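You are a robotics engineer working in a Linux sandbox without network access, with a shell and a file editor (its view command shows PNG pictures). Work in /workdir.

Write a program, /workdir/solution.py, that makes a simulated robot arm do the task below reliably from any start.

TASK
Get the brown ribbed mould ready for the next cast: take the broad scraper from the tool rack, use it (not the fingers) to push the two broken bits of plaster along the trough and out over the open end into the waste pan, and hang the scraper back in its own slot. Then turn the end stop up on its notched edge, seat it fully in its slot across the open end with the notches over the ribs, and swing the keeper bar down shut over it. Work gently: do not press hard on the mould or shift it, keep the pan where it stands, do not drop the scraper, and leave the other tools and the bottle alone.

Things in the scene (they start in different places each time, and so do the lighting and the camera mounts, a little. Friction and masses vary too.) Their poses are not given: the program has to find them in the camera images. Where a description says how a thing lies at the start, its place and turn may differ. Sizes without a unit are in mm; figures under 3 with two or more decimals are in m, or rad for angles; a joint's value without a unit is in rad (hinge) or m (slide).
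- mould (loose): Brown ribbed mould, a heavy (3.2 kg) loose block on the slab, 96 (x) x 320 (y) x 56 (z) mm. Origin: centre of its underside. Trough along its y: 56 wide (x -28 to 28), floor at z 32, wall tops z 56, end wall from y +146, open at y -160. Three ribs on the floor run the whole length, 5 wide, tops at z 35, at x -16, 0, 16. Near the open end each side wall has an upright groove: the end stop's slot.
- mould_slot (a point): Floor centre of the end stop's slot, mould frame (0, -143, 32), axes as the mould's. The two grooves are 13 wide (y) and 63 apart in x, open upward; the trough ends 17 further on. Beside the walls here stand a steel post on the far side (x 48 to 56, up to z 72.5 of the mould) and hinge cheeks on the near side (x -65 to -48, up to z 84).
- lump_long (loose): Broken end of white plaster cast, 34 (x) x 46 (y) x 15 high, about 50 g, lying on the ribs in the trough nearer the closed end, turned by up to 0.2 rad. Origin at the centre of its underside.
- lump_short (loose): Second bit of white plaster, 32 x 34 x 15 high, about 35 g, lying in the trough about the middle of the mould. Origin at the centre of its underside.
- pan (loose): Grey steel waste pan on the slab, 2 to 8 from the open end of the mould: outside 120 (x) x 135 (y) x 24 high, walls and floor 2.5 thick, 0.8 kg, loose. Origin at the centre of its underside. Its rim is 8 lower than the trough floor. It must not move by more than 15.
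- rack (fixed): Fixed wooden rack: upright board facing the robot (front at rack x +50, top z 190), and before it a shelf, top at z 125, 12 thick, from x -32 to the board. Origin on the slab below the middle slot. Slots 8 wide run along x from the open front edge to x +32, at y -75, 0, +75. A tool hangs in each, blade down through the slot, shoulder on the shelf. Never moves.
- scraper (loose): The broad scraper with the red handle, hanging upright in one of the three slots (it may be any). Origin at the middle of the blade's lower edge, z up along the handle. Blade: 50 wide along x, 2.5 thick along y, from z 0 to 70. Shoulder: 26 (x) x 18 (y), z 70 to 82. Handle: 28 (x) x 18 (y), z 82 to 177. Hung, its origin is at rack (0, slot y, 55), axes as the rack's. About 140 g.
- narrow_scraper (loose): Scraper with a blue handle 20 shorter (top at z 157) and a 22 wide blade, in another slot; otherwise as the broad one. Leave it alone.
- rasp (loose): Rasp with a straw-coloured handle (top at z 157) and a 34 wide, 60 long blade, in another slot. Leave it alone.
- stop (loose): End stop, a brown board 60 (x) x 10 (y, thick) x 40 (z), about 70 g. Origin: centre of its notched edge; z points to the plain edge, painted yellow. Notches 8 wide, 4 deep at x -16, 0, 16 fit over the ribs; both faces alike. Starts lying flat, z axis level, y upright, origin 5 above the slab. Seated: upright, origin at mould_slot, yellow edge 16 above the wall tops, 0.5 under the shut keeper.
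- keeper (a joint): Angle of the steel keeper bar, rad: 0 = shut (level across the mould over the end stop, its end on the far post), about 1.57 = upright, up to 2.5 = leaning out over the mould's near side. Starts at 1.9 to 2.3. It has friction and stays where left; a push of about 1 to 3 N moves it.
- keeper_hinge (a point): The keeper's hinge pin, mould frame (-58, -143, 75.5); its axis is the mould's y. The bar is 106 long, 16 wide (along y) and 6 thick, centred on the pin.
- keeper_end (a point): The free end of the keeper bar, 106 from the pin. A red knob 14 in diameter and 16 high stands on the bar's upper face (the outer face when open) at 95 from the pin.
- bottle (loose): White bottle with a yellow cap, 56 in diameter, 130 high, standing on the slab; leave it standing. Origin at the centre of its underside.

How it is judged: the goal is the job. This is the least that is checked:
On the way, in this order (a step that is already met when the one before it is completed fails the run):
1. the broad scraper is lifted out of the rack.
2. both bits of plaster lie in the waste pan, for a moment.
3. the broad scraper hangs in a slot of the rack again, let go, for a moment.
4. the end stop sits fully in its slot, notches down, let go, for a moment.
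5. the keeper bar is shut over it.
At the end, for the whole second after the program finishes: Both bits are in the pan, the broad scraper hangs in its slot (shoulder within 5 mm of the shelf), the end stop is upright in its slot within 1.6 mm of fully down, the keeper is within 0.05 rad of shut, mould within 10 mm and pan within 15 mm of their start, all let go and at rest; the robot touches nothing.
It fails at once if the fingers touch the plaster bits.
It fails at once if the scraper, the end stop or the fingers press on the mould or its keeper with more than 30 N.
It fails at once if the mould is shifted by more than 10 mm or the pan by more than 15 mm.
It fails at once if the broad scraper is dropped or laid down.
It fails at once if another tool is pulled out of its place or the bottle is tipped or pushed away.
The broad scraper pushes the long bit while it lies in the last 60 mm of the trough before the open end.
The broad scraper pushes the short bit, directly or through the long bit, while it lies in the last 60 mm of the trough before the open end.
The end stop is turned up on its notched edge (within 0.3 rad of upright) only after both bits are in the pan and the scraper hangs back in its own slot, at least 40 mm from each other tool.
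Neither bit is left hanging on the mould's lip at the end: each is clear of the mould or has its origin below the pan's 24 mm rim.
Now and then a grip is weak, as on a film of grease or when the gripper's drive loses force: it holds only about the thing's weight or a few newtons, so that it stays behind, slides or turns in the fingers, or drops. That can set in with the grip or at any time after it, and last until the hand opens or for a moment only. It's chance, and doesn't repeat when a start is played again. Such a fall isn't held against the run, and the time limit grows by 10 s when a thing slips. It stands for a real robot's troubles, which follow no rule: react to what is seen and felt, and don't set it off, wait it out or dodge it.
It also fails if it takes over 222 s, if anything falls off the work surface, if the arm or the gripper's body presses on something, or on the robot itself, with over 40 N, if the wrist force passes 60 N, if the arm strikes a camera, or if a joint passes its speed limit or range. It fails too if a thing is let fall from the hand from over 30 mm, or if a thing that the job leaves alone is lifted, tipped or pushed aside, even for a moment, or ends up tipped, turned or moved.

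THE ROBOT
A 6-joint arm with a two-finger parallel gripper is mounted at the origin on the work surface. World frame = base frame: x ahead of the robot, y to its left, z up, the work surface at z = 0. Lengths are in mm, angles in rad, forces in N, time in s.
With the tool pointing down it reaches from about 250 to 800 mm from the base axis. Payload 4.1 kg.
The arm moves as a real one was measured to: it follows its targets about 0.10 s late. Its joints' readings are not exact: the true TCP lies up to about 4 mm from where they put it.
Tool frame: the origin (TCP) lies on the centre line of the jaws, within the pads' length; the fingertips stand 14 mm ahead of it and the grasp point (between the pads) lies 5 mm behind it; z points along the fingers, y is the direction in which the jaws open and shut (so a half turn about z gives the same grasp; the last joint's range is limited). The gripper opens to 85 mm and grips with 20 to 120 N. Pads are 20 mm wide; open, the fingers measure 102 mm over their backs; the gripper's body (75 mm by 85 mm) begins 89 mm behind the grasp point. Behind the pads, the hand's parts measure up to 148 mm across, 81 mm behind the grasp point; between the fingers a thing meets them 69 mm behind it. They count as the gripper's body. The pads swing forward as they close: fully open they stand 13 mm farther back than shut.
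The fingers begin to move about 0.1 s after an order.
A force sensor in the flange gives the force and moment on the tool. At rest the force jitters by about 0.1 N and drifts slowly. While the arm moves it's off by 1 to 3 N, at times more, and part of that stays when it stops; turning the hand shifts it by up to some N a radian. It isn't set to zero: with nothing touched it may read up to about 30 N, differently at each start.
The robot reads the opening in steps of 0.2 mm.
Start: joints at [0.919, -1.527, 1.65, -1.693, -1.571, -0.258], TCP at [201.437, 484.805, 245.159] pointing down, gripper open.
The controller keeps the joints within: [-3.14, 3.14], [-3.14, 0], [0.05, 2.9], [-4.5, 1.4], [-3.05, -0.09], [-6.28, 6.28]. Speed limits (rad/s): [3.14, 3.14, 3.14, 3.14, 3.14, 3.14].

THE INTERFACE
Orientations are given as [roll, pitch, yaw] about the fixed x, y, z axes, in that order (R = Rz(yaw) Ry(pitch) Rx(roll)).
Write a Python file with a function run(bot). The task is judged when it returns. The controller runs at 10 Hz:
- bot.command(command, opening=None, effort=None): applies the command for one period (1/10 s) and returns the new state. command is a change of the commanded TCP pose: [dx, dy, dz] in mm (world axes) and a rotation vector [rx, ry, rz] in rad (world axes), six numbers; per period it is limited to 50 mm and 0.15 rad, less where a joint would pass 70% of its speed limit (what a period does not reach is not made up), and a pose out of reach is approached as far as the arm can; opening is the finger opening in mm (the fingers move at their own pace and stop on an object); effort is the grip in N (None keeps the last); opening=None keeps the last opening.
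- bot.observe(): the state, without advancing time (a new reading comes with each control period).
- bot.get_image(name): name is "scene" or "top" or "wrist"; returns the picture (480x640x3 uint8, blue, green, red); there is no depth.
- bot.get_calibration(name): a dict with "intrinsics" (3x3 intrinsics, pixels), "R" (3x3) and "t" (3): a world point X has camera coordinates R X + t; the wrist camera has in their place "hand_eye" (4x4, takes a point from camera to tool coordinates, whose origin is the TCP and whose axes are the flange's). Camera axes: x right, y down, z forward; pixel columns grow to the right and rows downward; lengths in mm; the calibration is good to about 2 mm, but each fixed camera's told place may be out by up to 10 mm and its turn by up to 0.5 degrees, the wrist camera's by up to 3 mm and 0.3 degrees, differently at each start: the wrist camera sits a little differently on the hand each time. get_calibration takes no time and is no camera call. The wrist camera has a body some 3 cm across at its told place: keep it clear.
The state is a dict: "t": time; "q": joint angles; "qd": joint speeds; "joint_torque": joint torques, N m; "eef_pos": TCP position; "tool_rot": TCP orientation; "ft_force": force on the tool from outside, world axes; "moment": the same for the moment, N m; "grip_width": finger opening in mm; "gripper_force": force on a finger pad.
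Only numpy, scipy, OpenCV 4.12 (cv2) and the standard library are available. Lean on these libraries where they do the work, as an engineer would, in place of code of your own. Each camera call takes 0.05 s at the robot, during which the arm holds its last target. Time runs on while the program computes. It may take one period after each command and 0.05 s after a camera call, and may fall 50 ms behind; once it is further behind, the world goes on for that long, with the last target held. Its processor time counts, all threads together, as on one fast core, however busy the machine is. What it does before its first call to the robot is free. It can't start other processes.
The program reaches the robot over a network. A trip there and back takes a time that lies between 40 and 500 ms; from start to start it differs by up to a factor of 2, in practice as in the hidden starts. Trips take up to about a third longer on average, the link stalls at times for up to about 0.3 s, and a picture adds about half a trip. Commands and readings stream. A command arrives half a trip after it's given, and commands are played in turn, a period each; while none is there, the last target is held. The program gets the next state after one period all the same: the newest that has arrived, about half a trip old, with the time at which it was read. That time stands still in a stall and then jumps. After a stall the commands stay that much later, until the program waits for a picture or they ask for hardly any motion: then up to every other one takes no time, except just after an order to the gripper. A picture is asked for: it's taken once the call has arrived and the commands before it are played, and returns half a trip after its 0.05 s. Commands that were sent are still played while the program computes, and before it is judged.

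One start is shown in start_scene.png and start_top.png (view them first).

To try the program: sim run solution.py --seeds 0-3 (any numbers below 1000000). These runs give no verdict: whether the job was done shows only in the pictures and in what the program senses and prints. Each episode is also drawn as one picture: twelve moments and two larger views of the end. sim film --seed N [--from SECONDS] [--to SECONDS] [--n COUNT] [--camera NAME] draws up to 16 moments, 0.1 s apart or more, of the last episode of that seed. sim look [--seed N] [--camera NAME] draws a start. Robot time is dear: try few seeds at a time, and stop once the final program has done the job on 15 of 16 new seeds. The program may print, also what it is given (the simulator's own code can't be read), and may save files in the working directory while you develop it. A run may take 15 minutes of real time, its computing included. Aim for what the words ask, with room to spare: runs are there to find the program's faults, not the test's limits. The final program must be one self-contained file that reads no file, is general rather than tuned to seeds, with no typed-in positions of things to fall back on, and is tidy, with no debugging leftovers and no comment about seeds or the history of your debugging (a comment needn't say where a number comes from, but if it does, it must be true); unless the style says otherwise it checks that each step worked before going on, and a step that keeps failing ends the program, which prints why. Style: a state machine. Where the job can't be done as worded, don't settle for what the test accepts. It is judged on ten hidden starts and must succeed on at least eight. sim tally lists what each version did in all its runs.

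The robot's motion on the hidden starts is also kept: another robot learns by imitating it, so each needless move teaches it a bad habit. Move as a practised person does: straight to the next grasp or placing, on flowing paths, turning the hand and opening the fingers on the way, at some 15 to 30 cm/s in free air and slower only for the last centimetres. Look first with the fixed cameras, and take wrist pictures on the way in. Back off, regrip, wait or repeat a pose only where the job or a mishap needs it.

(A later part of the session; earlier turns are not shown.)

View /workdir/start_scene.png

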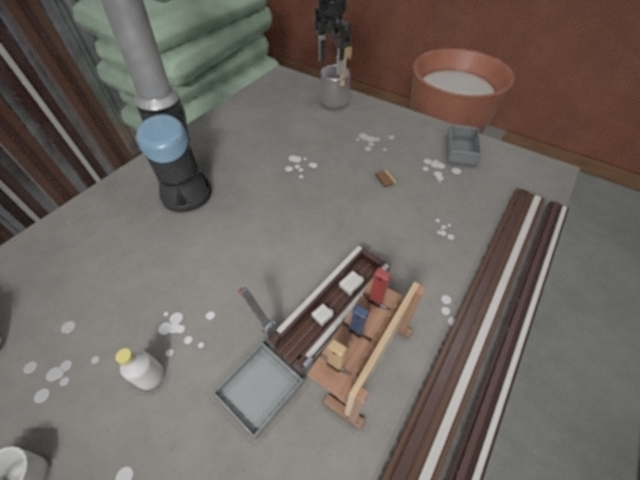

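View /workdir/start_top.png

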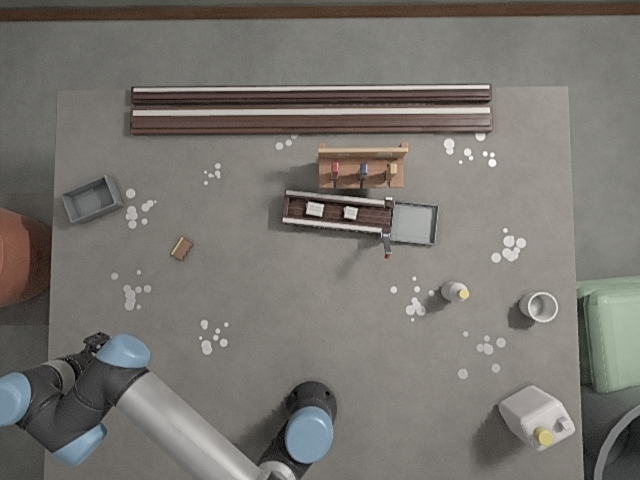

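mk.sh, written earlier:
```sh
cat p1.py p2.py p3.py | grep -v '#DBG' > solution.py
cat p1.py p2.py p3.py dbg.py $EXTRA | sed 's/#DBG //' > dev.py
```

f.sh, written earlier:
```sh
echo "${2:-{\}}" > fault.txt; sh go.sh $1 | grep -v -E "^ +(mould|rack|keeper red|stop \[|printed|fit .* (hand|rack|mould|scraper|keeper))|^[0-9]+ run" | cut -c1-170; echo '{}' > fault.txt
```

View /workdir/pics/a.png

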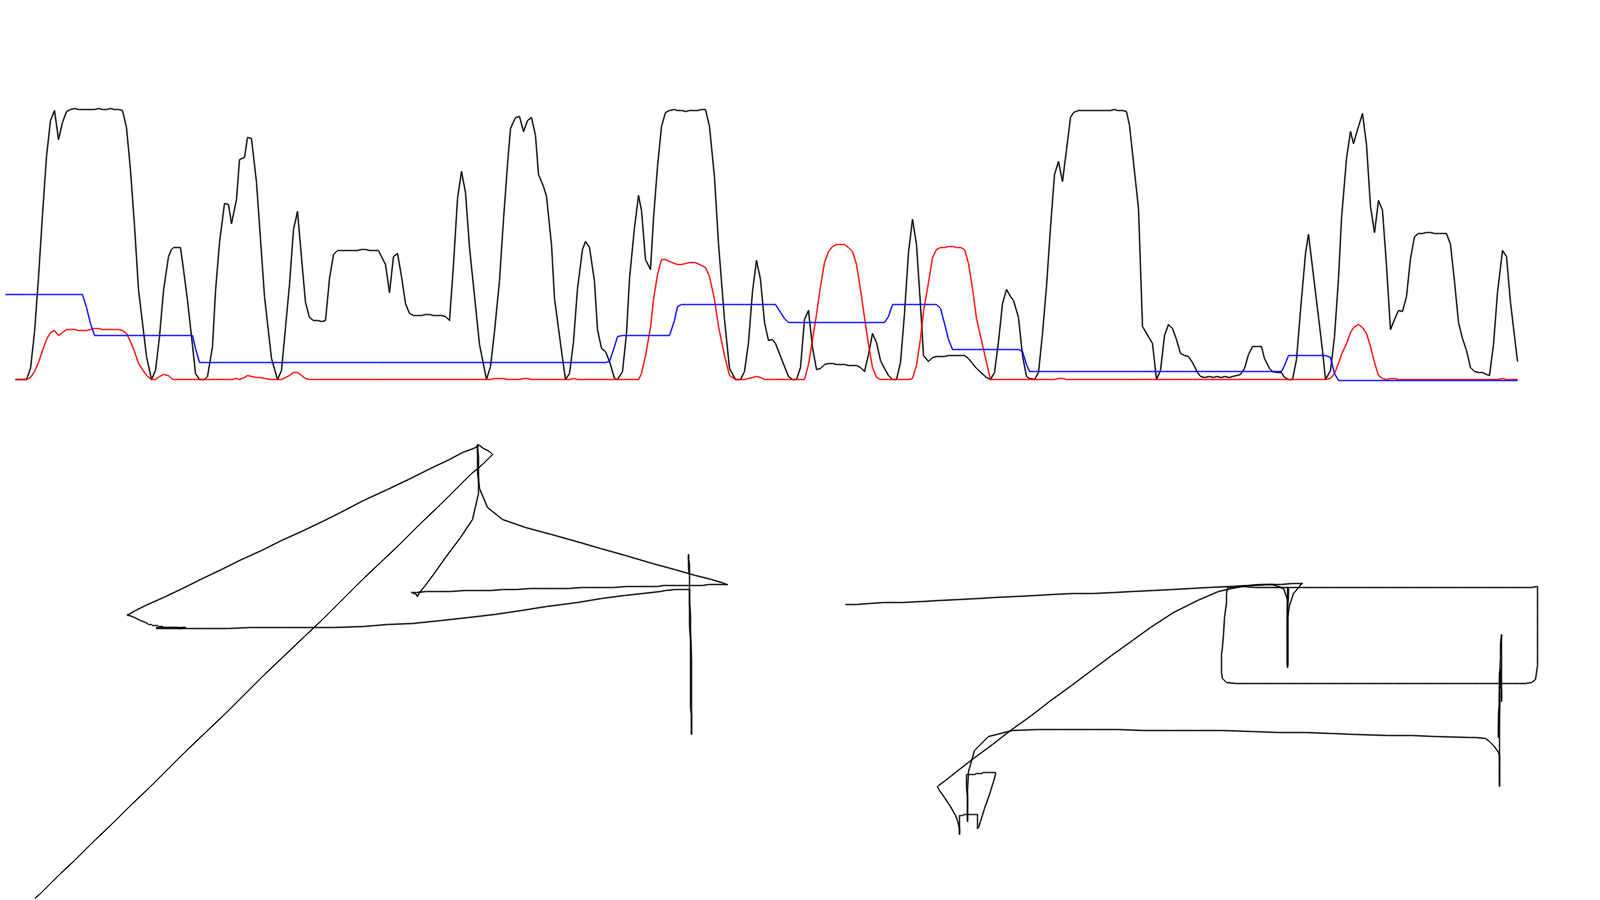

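```bash
cd /workdir && cat p3.py
```

```bash
cd /workdir && cat f.sh mk.sh; grep "slip scraper" all.log | tail -40; sim tally | tail -30
```

```text
# ------------------------------------------------------- grasps and routes

# A grasp is the tool's pose in the thing's frame.
HANDLE_GRASP = frame(z=127) @ DOWN
FACES_GRASP = frame(z=30) @ DOWN @ frame(rz=np.pi)
LEANS = (0.785, 0.66, 0.53)  # of the hand over the flat stop; less of it reaches farther
KEEPER_LEAN = 0.4           # the hand leans away from the rack as it shuts the keeper


def ends_grasp(lean):
    """The flat stop by its ends, the hand leaning so that it can turn it by a right angle.

    The pads' corners stay clear of the slab both before and after the turn.
    """
    tips = frame(0, 2.9 - 10.5 * np.sin(lean), 5.6 + 10.5 * np.cos(lean), rx=np.pi / 2 - lean)
    return tips @ DOWN @ frame(z=-tip_reach(58), rz=np.pi / 2)


def short_of(tool):
    """A pose on the way in to a grasp, or out of it."""
    return raised(tool @ frame(z=-28), 28)


def hand_spheres(opening):
    """Fingers, hand, wrist and camera as rows of (x, y, z, radius) in the tool frame."""
    w, tip = opening / 2, tip_reach(opening)
    spheres = [(77, 0, -174, 24), (0, 0, -125, 46), (0, 0, -175, 46), (0, 0, -235, 50),
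               (0, 0, -300, 70)]
    for s in (-1, 1):
        spheres += [(x, s * (w + 4), tip - z, 4) for x in (-8, 8) for z in (3, 18, 33)]
        spheres += [(0, s * (w + 14), tip - 56, 21), (0, s * (40 + w / 4), -88, 24)]
    return np.array(spheres, float)


def clearance(poses, opening, solids):
    """The hand's least distance from the solids over a list of tool poses."""
    spheres = hand_spheres(opening)
    centres = np.array([apply(T, spheres[:, :3]) for T in poses])
    return (distances(centres, solids) - spheres[:, 3]).min()


def route(start, goal, opening, solids):
    """Vias for the flattest arc between two poses that keeps the hand clear."""
    wanted = min(25, clearance([start, goal], opening, solids) - 1)
    arcs = [[Via(raised(between(start, goal, share), rise), blend=150), Via(goal)]
            for rise in (0, 45, 90, 140, 200) for share in (0.5, 0.25, 0.75)]
    over = [Via(at_height(start, 330), blend=70), Via(at_height(goal, 330), blend=70), Via(goal)]
    return next((vias for vias in arcs
                 if clearance(trajectory(start, vias), opening, solids) >= wanted), over)


def grasps_of(pose, box, centres, solids):
    """The clear grasps of a box at any pose, each with its width and a rough cost."""
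    size = np.ptp(box, axis=0)
    for axis, side in lattice((0, 1, 2), (-1, 1)):
        jaws = side * pose[:3, axis]
        if abs(jaws[2]) > 0.72:
            continue
        down = jaws * jaws[2] - (0, 0, 1)
        down /= norm(down)
        upright = np.eye(4)
        upright[:3, :3] = np.c_[np.cross(jaws, down), jaws, down]
        bite = abs(down @ pose[:3, :3]) / size
        thickness = 1 / bite.max()
        for rank, centre in enumerate(centres):
            for lean in (0, -0.5, 0.5, -0.78, 0.78):
                tips = placed(upright @ frame(ry=lean), apply(pose, centre))
                for depth in (22, 17, 13, 10, 7):
                    sink = depth - thickness / 2 - 10 * abs(np.sin(lean))
                    tool = frame(*sink * down) @ tips @ frame(z=-tip_reach(size[axis]))
                    if min(clearance([tool], size[axis] + more, solids) for more in (0, 12)) > 1.2:
                        cost = abs(lean) + 2 * abs(jaws[2]) + rank / 5 - depth / 20
                        yield inv(pose) @ tool, size[axis], cost
                        break


def keeper_push(mould, angle, gap=0.0):
    """The tool pose in which the shut fingertips meet the knob at this keeper angle."""
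    bar = keeper_frame(mould, angle)
    radius = np.interp(angle, (0, KEEPER_LEAN, 1.1, 2.0), (99, 95, 89, 90))
    tip = placed(mould @ frame(ry=-KEEPER_LEAN) @ FACES_GRASP, apply(bar, (radius, 0, 19)))
    shape = [(-10.5, 0, -30), (-10.5, 0, 0), (10.5, 0, 0), (10.5, 0, -30)]
    profile = apply(inv(bar) @ tip, np.linspace(shape[:-1], shape[1:], 60).reshape(-1, 3))
    overlap = 19 - profile[abs(profile[:, 0] - 95) < 7, 2].min()
    return frame(*(overlap + gap) * bar[:3, 2]) @ tip @ frame(z=-tip_reach(0))


# ----------------------------------------------------------------- the job

# Doubts in a pose: along x, y and z, and about them.
ROUGHLY_PLACED = (8, 8, 0, 0, 0, 0.04)
STANDING = (3, 4, 1, 0, 0, 0.06)
SCRAPING_HEIGHT = 39.0      # of the blade's edge: 4 above the ribs
CARRYING_HEIGHT = 135.0     # 10 above the rack's shelf
GROOVE_DEPTH = 24.0
TRIES = 5


class Job:
    """The state machine: each state is a method that returns the next state."""

    def __init__(self, bot):
        self.arm = Arm(bot)
        self.scene = Scene(self.arm)
        self.top_shift = None       # corrects the top camera's told place
        self.slot = None            # the hung scraper's pose in the rack's frame
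        self.keeper = None          # the keeper's angle
        self.flat_stop = None       # the lying stop's rough pose
        self.bits = None            # the box round both bits, once they are in the pan
        self.mishaps = Counter()

    def retry(self, why, state):
        """Go to a state that puts a mishap right, unless that mishap keeps coming."""
        print(f"{self.arm.state['t']:.1f} s: {why}")
        self.mishaps[why] += 1
        if self.mishaps[why] >= TRIES:
            raise Failure(f"{TRIES} times over, {why}")
        self.scene.loosen("mould", (0.5, 0.5, 0, 0, 0, 0.003))
        return state

    def fixed_view(self, name):
        calibration, to_camera = self.arm.bot.get_calibration(name), np.eye(4)
        to_camera[:3, :3], to_camera[:3, 3] = calibration["R"], calibration["t"]
        pose = inv(to_camera)
        if name == "top" and self.top_shift is not None:
            pose = self.top_shift @ pose
        return View(self.arm.picture(name), np.array(calibration["intrinsics"]), pose)

    def obstacles(self, slab=True):
        """What the hand must keep clear of, as (pose, box) solids."""
        rack, mould = self.scene["rack"], self.scene["mould"]
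        tools = [((-14, y - 9, 125), (14, y + 9, 212)) for y in (-75, 0, 75)
                 if y != self.slot[1, 3]]
        groups = [(rack, SHAPES["rack"] + tools), (mould, SHAPES["mould"] + PAN),
                  (keeper_frame(mould, self.keeper), SHAPES["keeper"])]
        if self.bits:
            groups.append((mould, [self.bits]))
        if "scraper" not in self.scene.lost and not self.scene.in_hand["scraper"]:
            groups.append((self.scene["scraper"], SHAPES["scraper"]))
        solids = [(pose, box) for pose, boxes in groups for box in boxes]
        return solids + [SLAB] if slab else solids

    def travel(self, goal, opening, leave=None):
        """Take the empty hand to goal, by way of the pose leave if there is one."""
        arm = self.arm
        if leave is None and clearance([arm.pose], 85, self.obstacles()) < 20:
            leave = raised(arm.pose, np.clip(goal[2, 3] - arm.pose[2, 3], 0, 90))
        start, vias = (arm.pose, []) if leave is None else (leave, [Via(leave, 200, 20)])
        vias += route(start, goal, max(opening, arm.opening), self.obstacles())
        if abs(arm.target[5]) > 3 and arm.plan(vias) is None:
            # The last joint has no room for the short way round.
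            high = at_height(start, 280)
            unwound = high @ frame(rz=-2.5 * np.sign(arm.target[5]))
            vias = [Via(high), Via(unwound)] + route(unwound, goal, 85, self.obstacles())
        if not arm.move(*vias, guard=25, opening=opening):
            raise Failure("the hand met something on its way")

    def search(self, name):
        """Find a fallen thing's pose from two wrist pictures; None if it is not seen."""
        scene = self.scene
        lost = self.arm.last_held if scene.in_hand[name] else scene[name][:3, 3]
        scene.lose(name, lost)
        if name == "scraper":
            ignored = apply(keeper_frame(scene["mould"], self.keeper),
                            corners(((78, -16, -10), (112, 16, 32))))
        else:
            ignored = apply(scene["rack"], corners(((-36, -122, 0), (100, 122, 232))))

        def view_from(x, y):
            x = np.clip(x, 330, scene["rack"][0, 3] - 70)
            self.travel(placed(FACES_GRASP, (x, y, 270)), 85)
            scene.look()
            return colour_maps(name, scene.view(), ignored)

        for dx, dy in ((0, 0), (-140, 0), (50, -200), (50, 200)):
            first = view_from(lost[0] + dx, lost[1] + dy)
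            near = spot(first, lost)
            if near is not None:
                break
        else:
            return None
        if abs(near[1] - first.pose[1, 3]) > 170 or not 70 < first.project(near)[1] < 250:
            first = view_from(near[0], near[1] + np.copysign(80, first.pose[1, 3] - near[1]))
        self.fit_mould()
        second = view_from(near[0] + 60, near[1] + np.copysign(90, near[1] - first.pose[1, 3]))
        mould = [(scene["mould"], box) for box in SHAPES["mould"]]
        return locate(name, [first, second], near, mould + [SLAB])

    def pick_up(self, name, pose, centres, goals):
        """Grip a fallen thing so that it can be brought to one of the goal poses.

        Returns the grasp, its width and that goal, or None if nothing was gripped.
        """
        arm, solids, options = self.arm, self.obstacles(), []
        for grasp, width, cost in grasps_of(pose, SHAPES[name][0], centres, solids):
            for goal in goals:
                tool = goal @ grasp
                if tool[2, 2] < -0.5 and clearance([raised(tool, 14)], width + 12, solids) > 1:
                    turn = sum(norm(coords(inv(pose @ grasp) @ T)[3:]) for T in (arm.pose, tool))
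                    options.append((cost + 3 * tool[2, 2] + turn / 5, grasp, width, goal))
        for _, grasp, width, goal in sorted(options, key=lambda option: option[0]):
            tool = pose @ grasp
            vias = [Via(short_of(short_of(tool))), Via(raised(goal @ grasp, 100))]
            if arm.plan(vias) is not None:
                break
        else:
            raise Failure(f"the {name} lies where the hand cannot take it")
        #DBG print('pick', width, coords(grasp), tool[:3, 2], (goal @ grasp)[:3, 2], len(options))
        self.scene.put(name, pose, np.zeros(6))
        before = short_of(tool)
        self.travel(before, width + 13)
        if arm.move(Via(between(tool, before, 0.4), 80), Via(tool, 10), guard=4):
            arm.grip(width, 35)
            if not arm.is_empty():
                self.scene.hold(name, grasp)
                return grasp, width, goal
            arm.release(width + 13)
        arm.move(Via(before, 100))
        return None

    def fit_mould(self):
        """Fit the mould to the last picture, searching for it if its place is in doubt."""
        scene = self.scene
        if scene.doubt("mould") < 3:
            if scene.fit("mould", mould_edges()):
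                return True
            scene.loosen("mould", (3, 3, 0, 0, 0, 0.02))
        half = 1.5 * min(np.ceil(1.3 * scene.doubt("mould")), 12)
        grid = {0: span(half, 1.5), 1: span(half, 1.5), 5: span(0.05, 0.01)}
        return scene.fit("mould", mould_edges(), grid)

    def survey(self):
        """Find everything roughly, and the wrist camera's place from the fingers."""
        scene, top = self.scene, self.fixed_view("top")
        mould, rack = find_mould(top), find_rack(top)
        redness = slot_redness(top, rack)
        self.slot = frame(0, max(redness, key=redness.get), 55)
        self.keeper = open_keeper_angle(top, mould)
        self.flat_stop = find_flat_stop(top, np.arange(150, 700, 2.0), span(600, 2.0), rack)
        if self.flat_stop is None:
            return self.retry("the end stop is not to be seen", self.survey)
        scene.look()
        grid = {0: span(5, 0.4), 1: span(5, 0.4), 2: span(3, 1.5)}
        if not scene.fit("hand", finger_edges(self.arm.opening), grid, need=0.6):
            return self.retry("the wrist camera does not see the fingertips", self.survey)
        scene.put("rack", rack, ROUGHLY_PLACED)
        scene.put("mould", mould, ROUGHLY_PLACED)
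        self.expect_hung_scraper()
        return self.approach_scraper

    # The scraper

    def expect_hung_scraper(self):
        self.scene.put("scraper", self.scene["rack"] @ self.slot,
                       (4, 1.5, 0.3, 0.004, 0.004, 0.02), pivot=(0, 0, 70))

    def above_slot(self):
        return self.scene["rack"] @ self.slot @ frame(-6, 0, 212) @ DOWN

    def blade_at(self, y, z, x=0.0):
        """The tool pose that puts the blade's edge at this place of the mould."""
        return self.scene["mould"] @ frame(x, y, z) @ inv(self.scene["scraper"])

    def slip_of(self, name, grasp, edges, depth):
        """Measure how far a held thing has slid and turned; None if that is not seen."""
        scene, pivot = self.scene, grasp[:3, 3]
        scene.put(name, inv(grasp), (0.3, 0.2, depth / 3, 0.003, 0.15, 0.003), True, pivot)
        grid = {2: np.arange(-depth, 6, 0.5), 4: span(0.5, 0.02)}
        ends = [edge for edge in edges if abs(edge.a[1] - edge.b[1]) > 1]
        if not (scene.fit(name, ends, need=0.7) or scene.fit(name, ends, grid, need=0.7)):
            return None
        moved = coords(inv(frame(*pivot)) @ grasp @ scene[name] @ frame(*pivot))
        #DBG print('slip', name, moved * [1, 1, 1, 1e3, 1e3, 1e3])
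        return -moved[2], moved[4]

    def scraper_trouble(self):
        """Look at the held scraper; the state that puts it right, if it needs one."""
        self.scene.look()
        if not self.arm.holds(18):
            self.scene.lose("scraper", self.arm.last_held)
            x, y, _ = apply(inv(self.above_slot()), self.arm.last_held)
            left_behind = x > -45 and abs(y) < 10
            return self.retry("the scraper is not in the fingers",
                              self.approach_scraper if left_behind else self.find_scraper)
        eye = apply(HANDLE_GRASP, self.scene.hand_eye[:3, 3])
        slip = self.slip_of("scraper", HANDLE_GRASP, handle_edges(eye), 64)
        if slip is None:
            return self.retry("the held scraper cannot be made out", self.return_scraper)
        slide, turn = slip
        if abs(slide) > 5.5 or abs(turn) > 0.05 or self.arm.grip_is_weak():
            return self.retry("the scraper is slipping", self.return_scraper)
        if abs(turn) < 0.028:       # no more than the measurement's own error
            self.scene.hold("scraper", raised(HANDLE_GRASP, slide))
        return None

    def approach_scraper(self):
        scene = self.scene
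        self.travel(self.above_slot(), 44)
        scene.look()
        if self.top_shift is None:
            rough = scene["rack"]
            scene.lose("scraper", scene["scraper"][:3, 3])
            grid = {0: span(27, 1.5), 1: span(27, 1.5), 5: span(0.045, 0.015)}
            if not scene.fit("rack", rack_edges(), grid):
                return self.retry("the rack is not where it seemed", self.approach_scraper)
< truncated lines 306-417 >
...   if picked is None:
            return self.retry("the fallen scraper is not gripped", self.find_scraper)
        grasp, width, goal = picked
        if abs(arm.opening - width + 1) > 5:
            arm.release(44)
            return self.retry("the fallen scraper is gripped askew", self.find_scraper)
        x, y, _ = (inv(scene["rack"]) @ pose)[:3, 3]
        under_shelf = x > -60 and abs(y) < 140
        drawn = raised(pose @ frame(z=45 if under_shelf else 0) @ grasp, 35)
        ready = frame(-130, 0, 130) @ goal @ grasp
        arm.move(Via(raised(arm.pose, 15), 50, 10), Via(drawn, 80, 15),
                 Via(at_height(between(drawn, ready, 0.3), 280), 150),
                 Via(at_height(between(drawn, ready, 0.6), 350), 150),
                 Via(ready, 150), guard=20, alarm=arm.is_empty)
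        if arm.is_empty():
            return self.retry("the scraper fell again", self.find_scraper)
        if width > 23:
            # Held across its width it may have sagged, which shows from its flat side.
            scene.look()
            scene.put("scraper", inv(grasp), (0.3, 1.5, 2, 0.3, 0.01, 0.02), True,
                      apply(grasp, (0, 0, 6)))
            scene.fit("scraper", handle_edges(scene.eye("scraper")) + blade_edges(),
                      {1: span(3, 1.5), 2: span(6, 1.5), 3: span(0.4, 0.02)})
        # The scraper is the same after a half turn; name its axes as the slot's.
        scene.hold("scraper", inv(scene["scraper"] @ inv(goal) @ hung))
        return self.hang_fallen_scraper

    def hang_fallen_scraper(self):
        """Feel the blade in from the slot's open end, where its lean matters least."""
        arm, scene = self.arm, self.scene

        def at(x, y, z):
            return scene["rack"] @ self.slot @ frame(x, y, z) @ inv(scene["scraper"])

        arm.move(Via(at(-76, 0, 90), 150), Via(at(-72, 0, 28), 80))
        for y in (0, -3.5, 3.5, -7, 7):
            arm.move(Via(at(-68, y, 28), 40))
            arm.move(Via(at(-46, y, 28), 7, 1), Via(at(-6, y, 28), 20), guard=4)
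            if arm.pose[0, 3] > at(-44, y, 28)[0, 3]:       # past the shelf's edge
                arm.move(Via(raised(arm.pose, -36), 8), guard=3)
                arm.release(44)
                self.expect_hung_scraper()
                arm.move(Via(raised(arm.pose @ frame(z=-30), 60), 150))
                return self.approach_scraper
        raise Failure("the blade does not find its slot")

    # The end stop

    def approach_stop(self, leave=None):
        """Come in, leaning over its yellow edge, to where the stop lies flat."""
        scene, lean = self.scene, self.lean_for(self.flat_stop)
        middle = apply(self.flat_stop, (0, 0, 20))
        scene.lose("stop", middle)
        if lean is None:
            return self.retry("there is no room to turn the stop where it lies", self.find_stop)
        self.travel(short_of(self.flat_stop @ ends_grasp(lean)), 76, leave)
        if leave is not None:       # come from the rack, which the arm no longer hides
            if slot_redness(self.fixed_view("top"), scene["rack"])[self.slot[1, 3]] < 28:
                return self.retry("the scraper is not seen in its slot", self.approach_scraper)
        scene.look()
        xs, ys = middle[:2, None] + span(90, 1.0)
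        rough = find_flat_stop(scene.view(), xs, ys, scene["rack"])
        half = 15 if rough is None else 5
        scene.put("stop", self.flat_stop if rough is None else rough, (half, 0, half, 0, 0.06, 0),
                  pivot=(0, 0, 20))
        grid = {0: span(half, 1), 2: span(half, 1), 4: span(0.1, 0.02)}
        if not scene.fit("stop", stop_face_edges(scene.eye("stop")), grid, need=0.6):
            return self.retry("the stop does not lie flat where it did", self.find_stop)
        moved = coords(inv(self.flat_stop) @ scene["stop"])
        self.flat_stop = scene["stop"]
        if norm(moved[:3]) > 25 or norm(moved[3:]) > 0.25:
            return self.retry("the stop has moved", self.approach_stop)
        return partial(self.turn_stop, ends_grasp(lean))

    def lean_for(self, flat):
        """The best lean at which the hand can take a stop that lies like this, or None."""
        if flat[1, 2] < 0.3 or flat[:2, 2] @ flat[:2, 3] < -0.3 * norm(flat[:2, 3]):
            return None
        for lean in LEANS:
            grasp = flat @ ends_grasp(lean)
            reach = norm(apply(short_of(grasp), (0, 0, -295))[:2])
            if reach < WRIST_REACH and clearance([grasp], 76, self.obstacles(slab=False)) > 6:
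                return lean
        return None

    def free_place(self, near, lie, tool_poses):
        """The nearest pose on the slab, lying as given, with room for these tool poses."""
        solids = self.obstacles(slab=False)
        offsets = lattice(span(600, 25), span(600, 25))
        for offset in sorted(offsets, key=norm):
            x, y = near[:2] + offset
            if x < 330 or y < 0 or np.hypot(x, y) > 660:
                continue
            place = placed(self.scene["mould"], (x, y, 0)) @ lie
            if clearance([place @ T for T in tool_poses], 85, solids) > 18:
                return place
        raise Failure("there is no free place for the end stop")

    def turn_stop(self, by_ends):
        """Take the stop by its ends and stand it on the slab on its notched edge."""
        arm, scene = self.arm, self.scene
        grasp = scene["stop"] @ by_ends
        place = self.free_place(apply(scene["stop"], (0, 0, 12)), np.eye(4),
                                [by_ends, FACES_GRASP])
        standing = place @ by_ends
        if not arm.move(Via(raised(grasp, 14), 150, 8), Via(grasp, 40), guard=6):
            return self.retry("the fingers met the lying stop", self.approach_stop)
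        if not arm.grip(60, 20):
            arm.release(76)
            return self.retry("the stop's ends are not gripped", self.approach_stop)
        arm.move(Via(raised(grasp, 19), 150, 14), Via(raised(standing, 16), blend=12),
                 Via(raised(standing, 3), 60, 2), Via(raised(standing, 0.5), 12),
                 alarm=lambda: arm.opening < 50)
        if arm.opening < 50:
            arm.release(76)
            return self.retry("the stop slipped out as it was turned", self.approach_stop)
        arm.release(76)
        scene.put("stop", place, STANDING)
        return partial(self.take_stop, raised(short_of(arm.pose), 10))

    def take_stop(self, leave=None):
        """Take the standing stop by its faces, which leaves its ends free for the grooves."""
        arm, scene = self.arm, self.scene
        self.travel(raised(scene["stop"] @ FACES_GRASP, 45), 30, leave)
        scene.look()
        grid = {0: span(8, 0.5), 1: span(12, 0.5), 5: span(0.15, 0.03)}
        if not scene.fit("stop", stop_top_edges(), grid, need=0.78):
            return self.retry("the stop does not stand", self.find_stop)
        grasp = scene["stop"] @ FACES_GRASP
        if not arm.move(Via(raised(grasp, 28), 120, 8), Via(grasp, 90), guard=6):
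            return self.retry("the fingers met the standing stop", self.take_stop)
        if not arm.grip(10, 20):
            arm.release(30)
            return self.retry("the stop's faces are not gripped", self.take_stop)
        slot = scene["mould"] @ SLOT
        vias = [Via(at_height(grasp, 120), blend=45), Via(slot @ frame(0, 14, 50) @ FACES_GRASP)]
        x, y, _ = (inv(slot) @ grasp)[:3, 3]
        if y > 350 and x > -50:
            vias.insert(1, Via(slot @ frame(-35, 290, 58) @ FACES_GRASP, blend=100))
        elif x < -y / 2 - 20:
            vias.insert(1, Via(slot @ frame(-30, 100, 58) @ FACES_GRASP, blend=50))
        return partial(self.seat_stop, arm.move(*vias, alarm=arm.grip_is_weak))

    def seat_stop(self, arrived=True):
        """Sight the held stop against the mould and lower it down the grooves."""
        arm, scene = self.arm, self.scene
        scene.look()
        if not arm.holds(10):
            left_behind = not scene.in_hand["stop"] and arm.last_held[2] < 60
            return self.retry("the stop is not in the fingers",
                              self.take_stop if left_behind else self.find_stop)
        slip = self.slip_of("stop", FACES_GRASP, stop_top_edges(), 26)
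        if slip is None:
            scene.hold("stop", raised(FACES_GRASP, 20))     # as low as it can hang
        firm = arrived and not arm.grip_is_weak()
        if slip is None or not firm or slip[0] > 12 or abs(slip[1]) > 0.12:
            return self.retry("the stop is slipping", self.put_stop_down)
        slide, turn = slip
        if slide < 3.5:             # no more than the measurement's own error
            scene.hold("stop", raised(FACES_GRASP, slide / 2))
        elif abs(turn) < 0.045:
            scene.hold("stop", raised(FACES_GRASP, slide))
        if not self.fit_mould():
            return self.retry("the slot is not to be seen", self.seat_stop)
        seated = scene["mould"] @ SLOT @ inv(scene["stop"])
        #DBG if FAULT.pop('miss', 0): seated = frame(y=5) @ seated
        gripped = arm.opening

        def above_grooves():
            return arm.pose[2, 3] - seated[2, 3] > GROOVE_DEPTH - 4

        def slipping():
            return above_grooves() and (arm.grip_is_weak() or abs(arm.opening - gripped) > 0.3)

        lowered = arm.move(Via(raised(seated, GROOVE_DEPTH + 12), 100, 7),
                           Via(raised(seated, GROOVE_DEPTH + 1.5), 25, 0.5),
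                           Via(raised(seated, GROOVE_DEPTH - 1.5), 3, 0.5),
                           Via(raised(seated, GROOVE_DEPTH - 3), 6, 0.5),
                           Via(raised(seated, 5), 35, 1), Via(raised(seated, 1.5), 8),
                           guard=5, alarm=slipping)
        if not lowered and above_grooves():
            arm.move(Via(raised(seated, 50), 100))
            why = "the stop did not enter its grooves"
            return self.retry(why, self.put_stop_down if self.mishaps[why] % 2 else self.seat_stop)
        arm.release(24)
        arm.move(Via(raised(seated, 55), 200))
        return self.check_stop

    def check_stop(self):
        scene = self.scene
        scene.look()
        seat = scene["mould"] @ SLOT
        scene.put("stop", seat, (1, 1, 2, 0.02, 0.005, 0.02))
        self.fit_mould()
        if scene.fit("stop", stop_top_edges(), need=0.78) and scene["stop"][2, 3] < 34.5:
            return self.shut_keeper
        return self.retry("the stop is not seated", self.find_stop)

    def put_stop_down(self):
        """Stand a slipping stop on the slab, to grip it afresh."""
        arm, scene = self.arm, self.scene
        place = self.free_place(arm.pose[:3, 3], np.eye(4), [FACES_GRASP, ends_grasp(LEANS[0])])
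        standing = place @ inv(scene["stop"])
        arm.move(Via(at_height(standing, max(arm.pose[2, 3], standing[2, 3] + 10)), blend=10),
                 Via(raised(standing, 8), 150, 2), Via(raised(standing, 2), 15),
                 alarm=arm.is_empty)
        if arm.is_empty():
            return self.retry("the stop fell from the fingers", self.find_stop)
        arm.release(30)
        scene.put("stop", place, STANDING)
        return self.take_stop

    def find_stop(self):
        """Find the stop after a mishap; unless it lies well, lay it flat on a free place."""
        arm, scene = self.arm, self.scene
        pose = self.search("stop")
        if pose is None:
            return self.retry("the fallen stop is not to be seen", self.find_stop)
        centre = apply(pose, (0, 0, 20))
        if pose[2, 2] > 0.96:
            upright = frame(*pose[:3, 3], rz=np.arctan(pose[1, 0] / pose[0, 0]))
            if pose[2, 3] < 8:
                scene.put("stop", at_height(upright, 0), STANDING)
            else:
                scene.put("stop", upright, (3, 4, 3, 0, 0, 0.06))
            return self.take_stop
        if abs(pose[2, 1]) > 0.9 and centre[2] < 12:
            self.flat_stop = frame(*centre[:2], rz=np.arctan2(-pose[0, 2], pose[1, 2])) @ FLAT
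            if self.lean_for(self.flat_stop):
                return self.approach_stop
        flat = self.free_place(centre, FLAT, [ends_grasp(LEANS[0]), inv(FLAT) @ FACES_GRASP])
        picked = self.pick_up("stop", pose, [(0, 0, 20), (-14, 0, 20), (14, 0, 20), (0, 0, 31)],
                              [flat, flat @ frame(rz=np.pi)])
        if picked is None:
            return self.retry("the fallen stop is not gripped", self.find_stop)
        grasp, width, goal = picked
        laid = goal @ grasp
        laid = raised(laid, max(4, 2 - clearance([laid], width, [SLAB])))
        height = 150 if clearance([at_height(arm.pose, 150)], width, self.obstacles()) > 90 else 290
        carried = arm.move(Via(raised(arm.pose, 25), 40, 5), Via(at_height(arm.pose, height), 200),
                           Via(at_height(laid, height), 200), Via(raised(laid, 18), 200, 5),
                           Via(laid, 20), guard=28, alarm=arm.is_empty)
        arm.release(width + 13)
        if not carried:
            return self.retry("the fallen stop did not come along", self.find_stop)
        self.flat_stop = flat
        return self.approach_stop

    # The keeper

    def shut_keeper(self):
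        """Reach over the open keeper and push its knob round with the shut fingertips."""
        arm, scene = self.arm, self.scene
        mould, angle = scene["mould"], self.keeper
        behind = keeper_push(mould, angle + 0.08, 10)
        vias = [Via(behind, 200, 12)]
        if angle > 1:
            rising = placed(between(arm.pose, behind, 0.4), apply(mould @ SLOT, (-25, 0, 183)))
            vias = [Via(rising, blend=45), Via(at_height(behind, 215), blend=25)] + vias
        vias += [Via(keeper_push(mould, a), 70 if a > angle - 0.2 else 150)
                 for a in np.linspace(max(angle, 0.16), 0.15, 16)]
        vias += [Via(keeper_push(mould, 0.04), 40), Via(keeper_push(mould, 0.008), 8)]
        arm.set_fingers(0, 20)
        arm.move(*vias, guard=10)
        arm.hold()
        x, _, z = apply(inv(mould @ HINGE) @ arm.pose, (0, 0, tip_reach(0)))
        reached = max(np.arctan2(z, x) - np.arctan2(23, 99), 0)
        arm.move(Via(arm.pose @ frame(z=-50), 200))
        scene.look()
        self.fit_mould()
        scene.put("keeper", keeper_frame(scene["mould"], reached), (0.3, 0.5, 0, 0, 0.2, 0))
        if not scene.fit("keeper", knob_edges(), {4: span(0.3, 0.005)}):
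            return self.retry("the keeper did not follow the fingers", self.shut_keeper)
        self.keeper = -coords(inv(scene["mould"]) @ scene["keeper"])[4]
        #DBG print('keeper', self.keeper)
        if self.keeper > 0.035:
            return self.retry("the keeper is not shut", self.shut_keeper)
        return None


def run(bot):
    state = Job(bot).survey
    try:
        while state:
            state = state()
    except Failure as why:
        print(f"Stopped: {why}.")
    else:
        print("Done: the mould is ready for the next cast.")
```

```text
echo "${2:-{\}}" > fault.txt; sh go.sh $1 | grep -v -E "^ +(mould|rack|keeper red|stop \[|printed|slip scraper|fit .* (stop|hand|rack|mould|scraper|keeper))|^[0-9]+ run" | cut -c1-170; echo '{}' > fault.txt
cat p1.py p2.py p3.py | grep -v '#DBG' > solution.py
cat p1.py p2.py p3.py dbg.py $EXTRA | sed 's/#DBG //' > dev.py
    slip scraper [-0.13 -0.07  0.98  1.3  -5.26  0.47]
    slip scraper [ 0.04 -0.11  1.11  0.87 -7.29  0.25]
    slip scraper [-0.08 -0.03  0.    1.29  7.19  0.  ]
    slip scraper [-0.08 -0.03  0.    1.29  7.19  0.  ]
    slip scraper [-0.23 -0.14  0.33  0.73 12.65 -0.42]
    slip scraper [-0.18 -0.02  0.36  0.63 10.31 -0.22]
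    slip scraper [-0.1  -0.09  0.46  0.82  7.89  0.05]
    slip scraper [-0.09  0.04 -3.02 -1.59  5.63  0.64]
    slip scraper [-0.05  0.   -2.91 -0.85  9.57  0.34]
    slip scraper [-0.03 -0.08 -2.85  0.09  9.78  0.4 ]
    slip scraper [-0.05 -0.1  -0.27  1.82 -5.94  0.29]
    slip scraper [ 0.02 -0.08 -0.01  1.52 -4.78  0.34]
    slip scraper [ 0.   -0.07 -0.17  1.77 -6.58  0.22]
    slip scraper [-0.04 -0.14  0.95  0.57 -9.33 -0.06]
    slip scraper [ -0.03  -0.16   0.93   1.91 -11.51   0.53]
    slip scraper [ -0.09  -0.13   0.81   1.52 -13.2    0.07]
    slip scraper [-0.1  -0.1  -0.58  1.26  2.96  0.58]
    slip scraper [-0.01 -0.03 -0.44  0.91  2.57  0.65]
    slip scraper [-0.03 -0.05 -0.51  1.39  3.04  0.79]
    slip scraper [-0.23 -0.   -0.49  1.85  3.35  0.76]
    slip scraper [-0.1   0.02 -0.27  0.52  3.98  0.24]
    slip scraper [-0.24 -0.06 -0.38  1.99  3.12  0.84]
    slip scraper [-0.26 -0.04 -0.33  0.41 -2.74  0.31]
    slip scraper [-0.1  -0.07  0.19  1.05  0.52  0.27]
    slip scraper [-0.25 -0.07 -0.35  0.38 -5.89 -0.11]
    slip scraper [ -0.03  -0.08   0.36   0.24 -11.73  -0.4 ]
    slip scraper [ 0.02 -0.08  0.7   0.21 -4.9   0.16]
    slip scraper [ 0.11 -0.08  0.67 -0.32 -5.66  0.  ]
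    slip scraper [-0.08 -0.03  0.    1.29  7.19  0.  ]
    slip scraper [-0.1  -0.05 -0.48  0.99  5.89  0.92]
    slip scraper [-0.   -0.    0.12  0.05  7.78  0.07]
    slip scraper [ 0.   -0.   -0.81  0.01 -1.08 -0.03]
    slip scraper [  0.     0.    -3.7    0.22 -54.41   0.33]
    slip scraper [  0.01   0.   -18.49   0.07 -89.36   0.13]
    slip scraper [-0.   -0.    4.93  0.14 37.26  0.24]
    slip scraper [-0.   -0.    4.85  0.05 36.1   0.04]
    slip scraper [-0.   -0.    4.88  0.04 36.12  0.04]
    slip scraper [-0.   -0.    4.83  0.12 36.55  0.18]
    slip scraper [-0.   -0.    4.74  0.09 36.09  0.11]
    slip scraper [-0.   -0.   -0.28  0.13  7.22  0.2 ]
versions 1-2: 30 runs
version 3, survey2.py: 2 runs, on seeds 1,3; peak wrist force 1 N, highest fall 0 mm, largest shift of a thing to be left alone 0 mm
version 4, dev.py: 1 runs, on seeds 1; peak wrist force 8 N, highest fall 6 mm, largest shift of a thing to be left alone 0 mm
version 5, dev.py: 1 runs, on seeds 1; peak wrist force 4 N, highest fall 5 mm, largest shift of a thing to be left alone 0 mm
version 6, dev.py: 7 runs, on seeds 2-6,10,13; peak wrist force 6 N, highest fall 5 mm, largest shift of a thing to be left alone 0 mm
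version 7, dev.py: 6 runs, on seeds 3-4,7-9,11; peak wrist force 54 N, highest fall 68 mm, largest shift of a thing to be left alone 1 mm
version 8, dev.py: 3 runs, on seeds 4,8-9; peak wrist force 13 N, highest fall 69 mm, largest shift of a thing to be left alone 0 mm
version 9, dev.py: 4 runs, on seeds 4,8-9,11; peak wrist force 41 N, highest fall 75 mm, largest shift of a thing to be left alone 6 mm
version 10, dev.py: 10 runs, on seeds 8,11,100-107; peak wrist force 53 N, highest fall 60 mm, largest shift of a thing to be left alone 0 mm
version 11, dev.py: 3 runs, on seeds 8,105-106; peak wrist force 60 N, highest fall 53 mm, largest shift of a thing to be left alone 0 mm
version 12, dev.py: 9 runs, on seeds 8,105,108-114; peak wrist force 9 N, highest fall 53 mm, largest shift of a thing to be left alone 0 mm
version 13, dev.py: 2 runs, on seeds 7-8; peak wrist force 20 N, highest fall 53 mm, largest shift of a thing to be left alone 0 mm
version 14, dev.py: 2 runs, on seeds 7-8; peak wrist force 14 N, highest fall 54 mm, largest shift of a thing to be left alone 10 mm
The program as it stands hasn't run.
```

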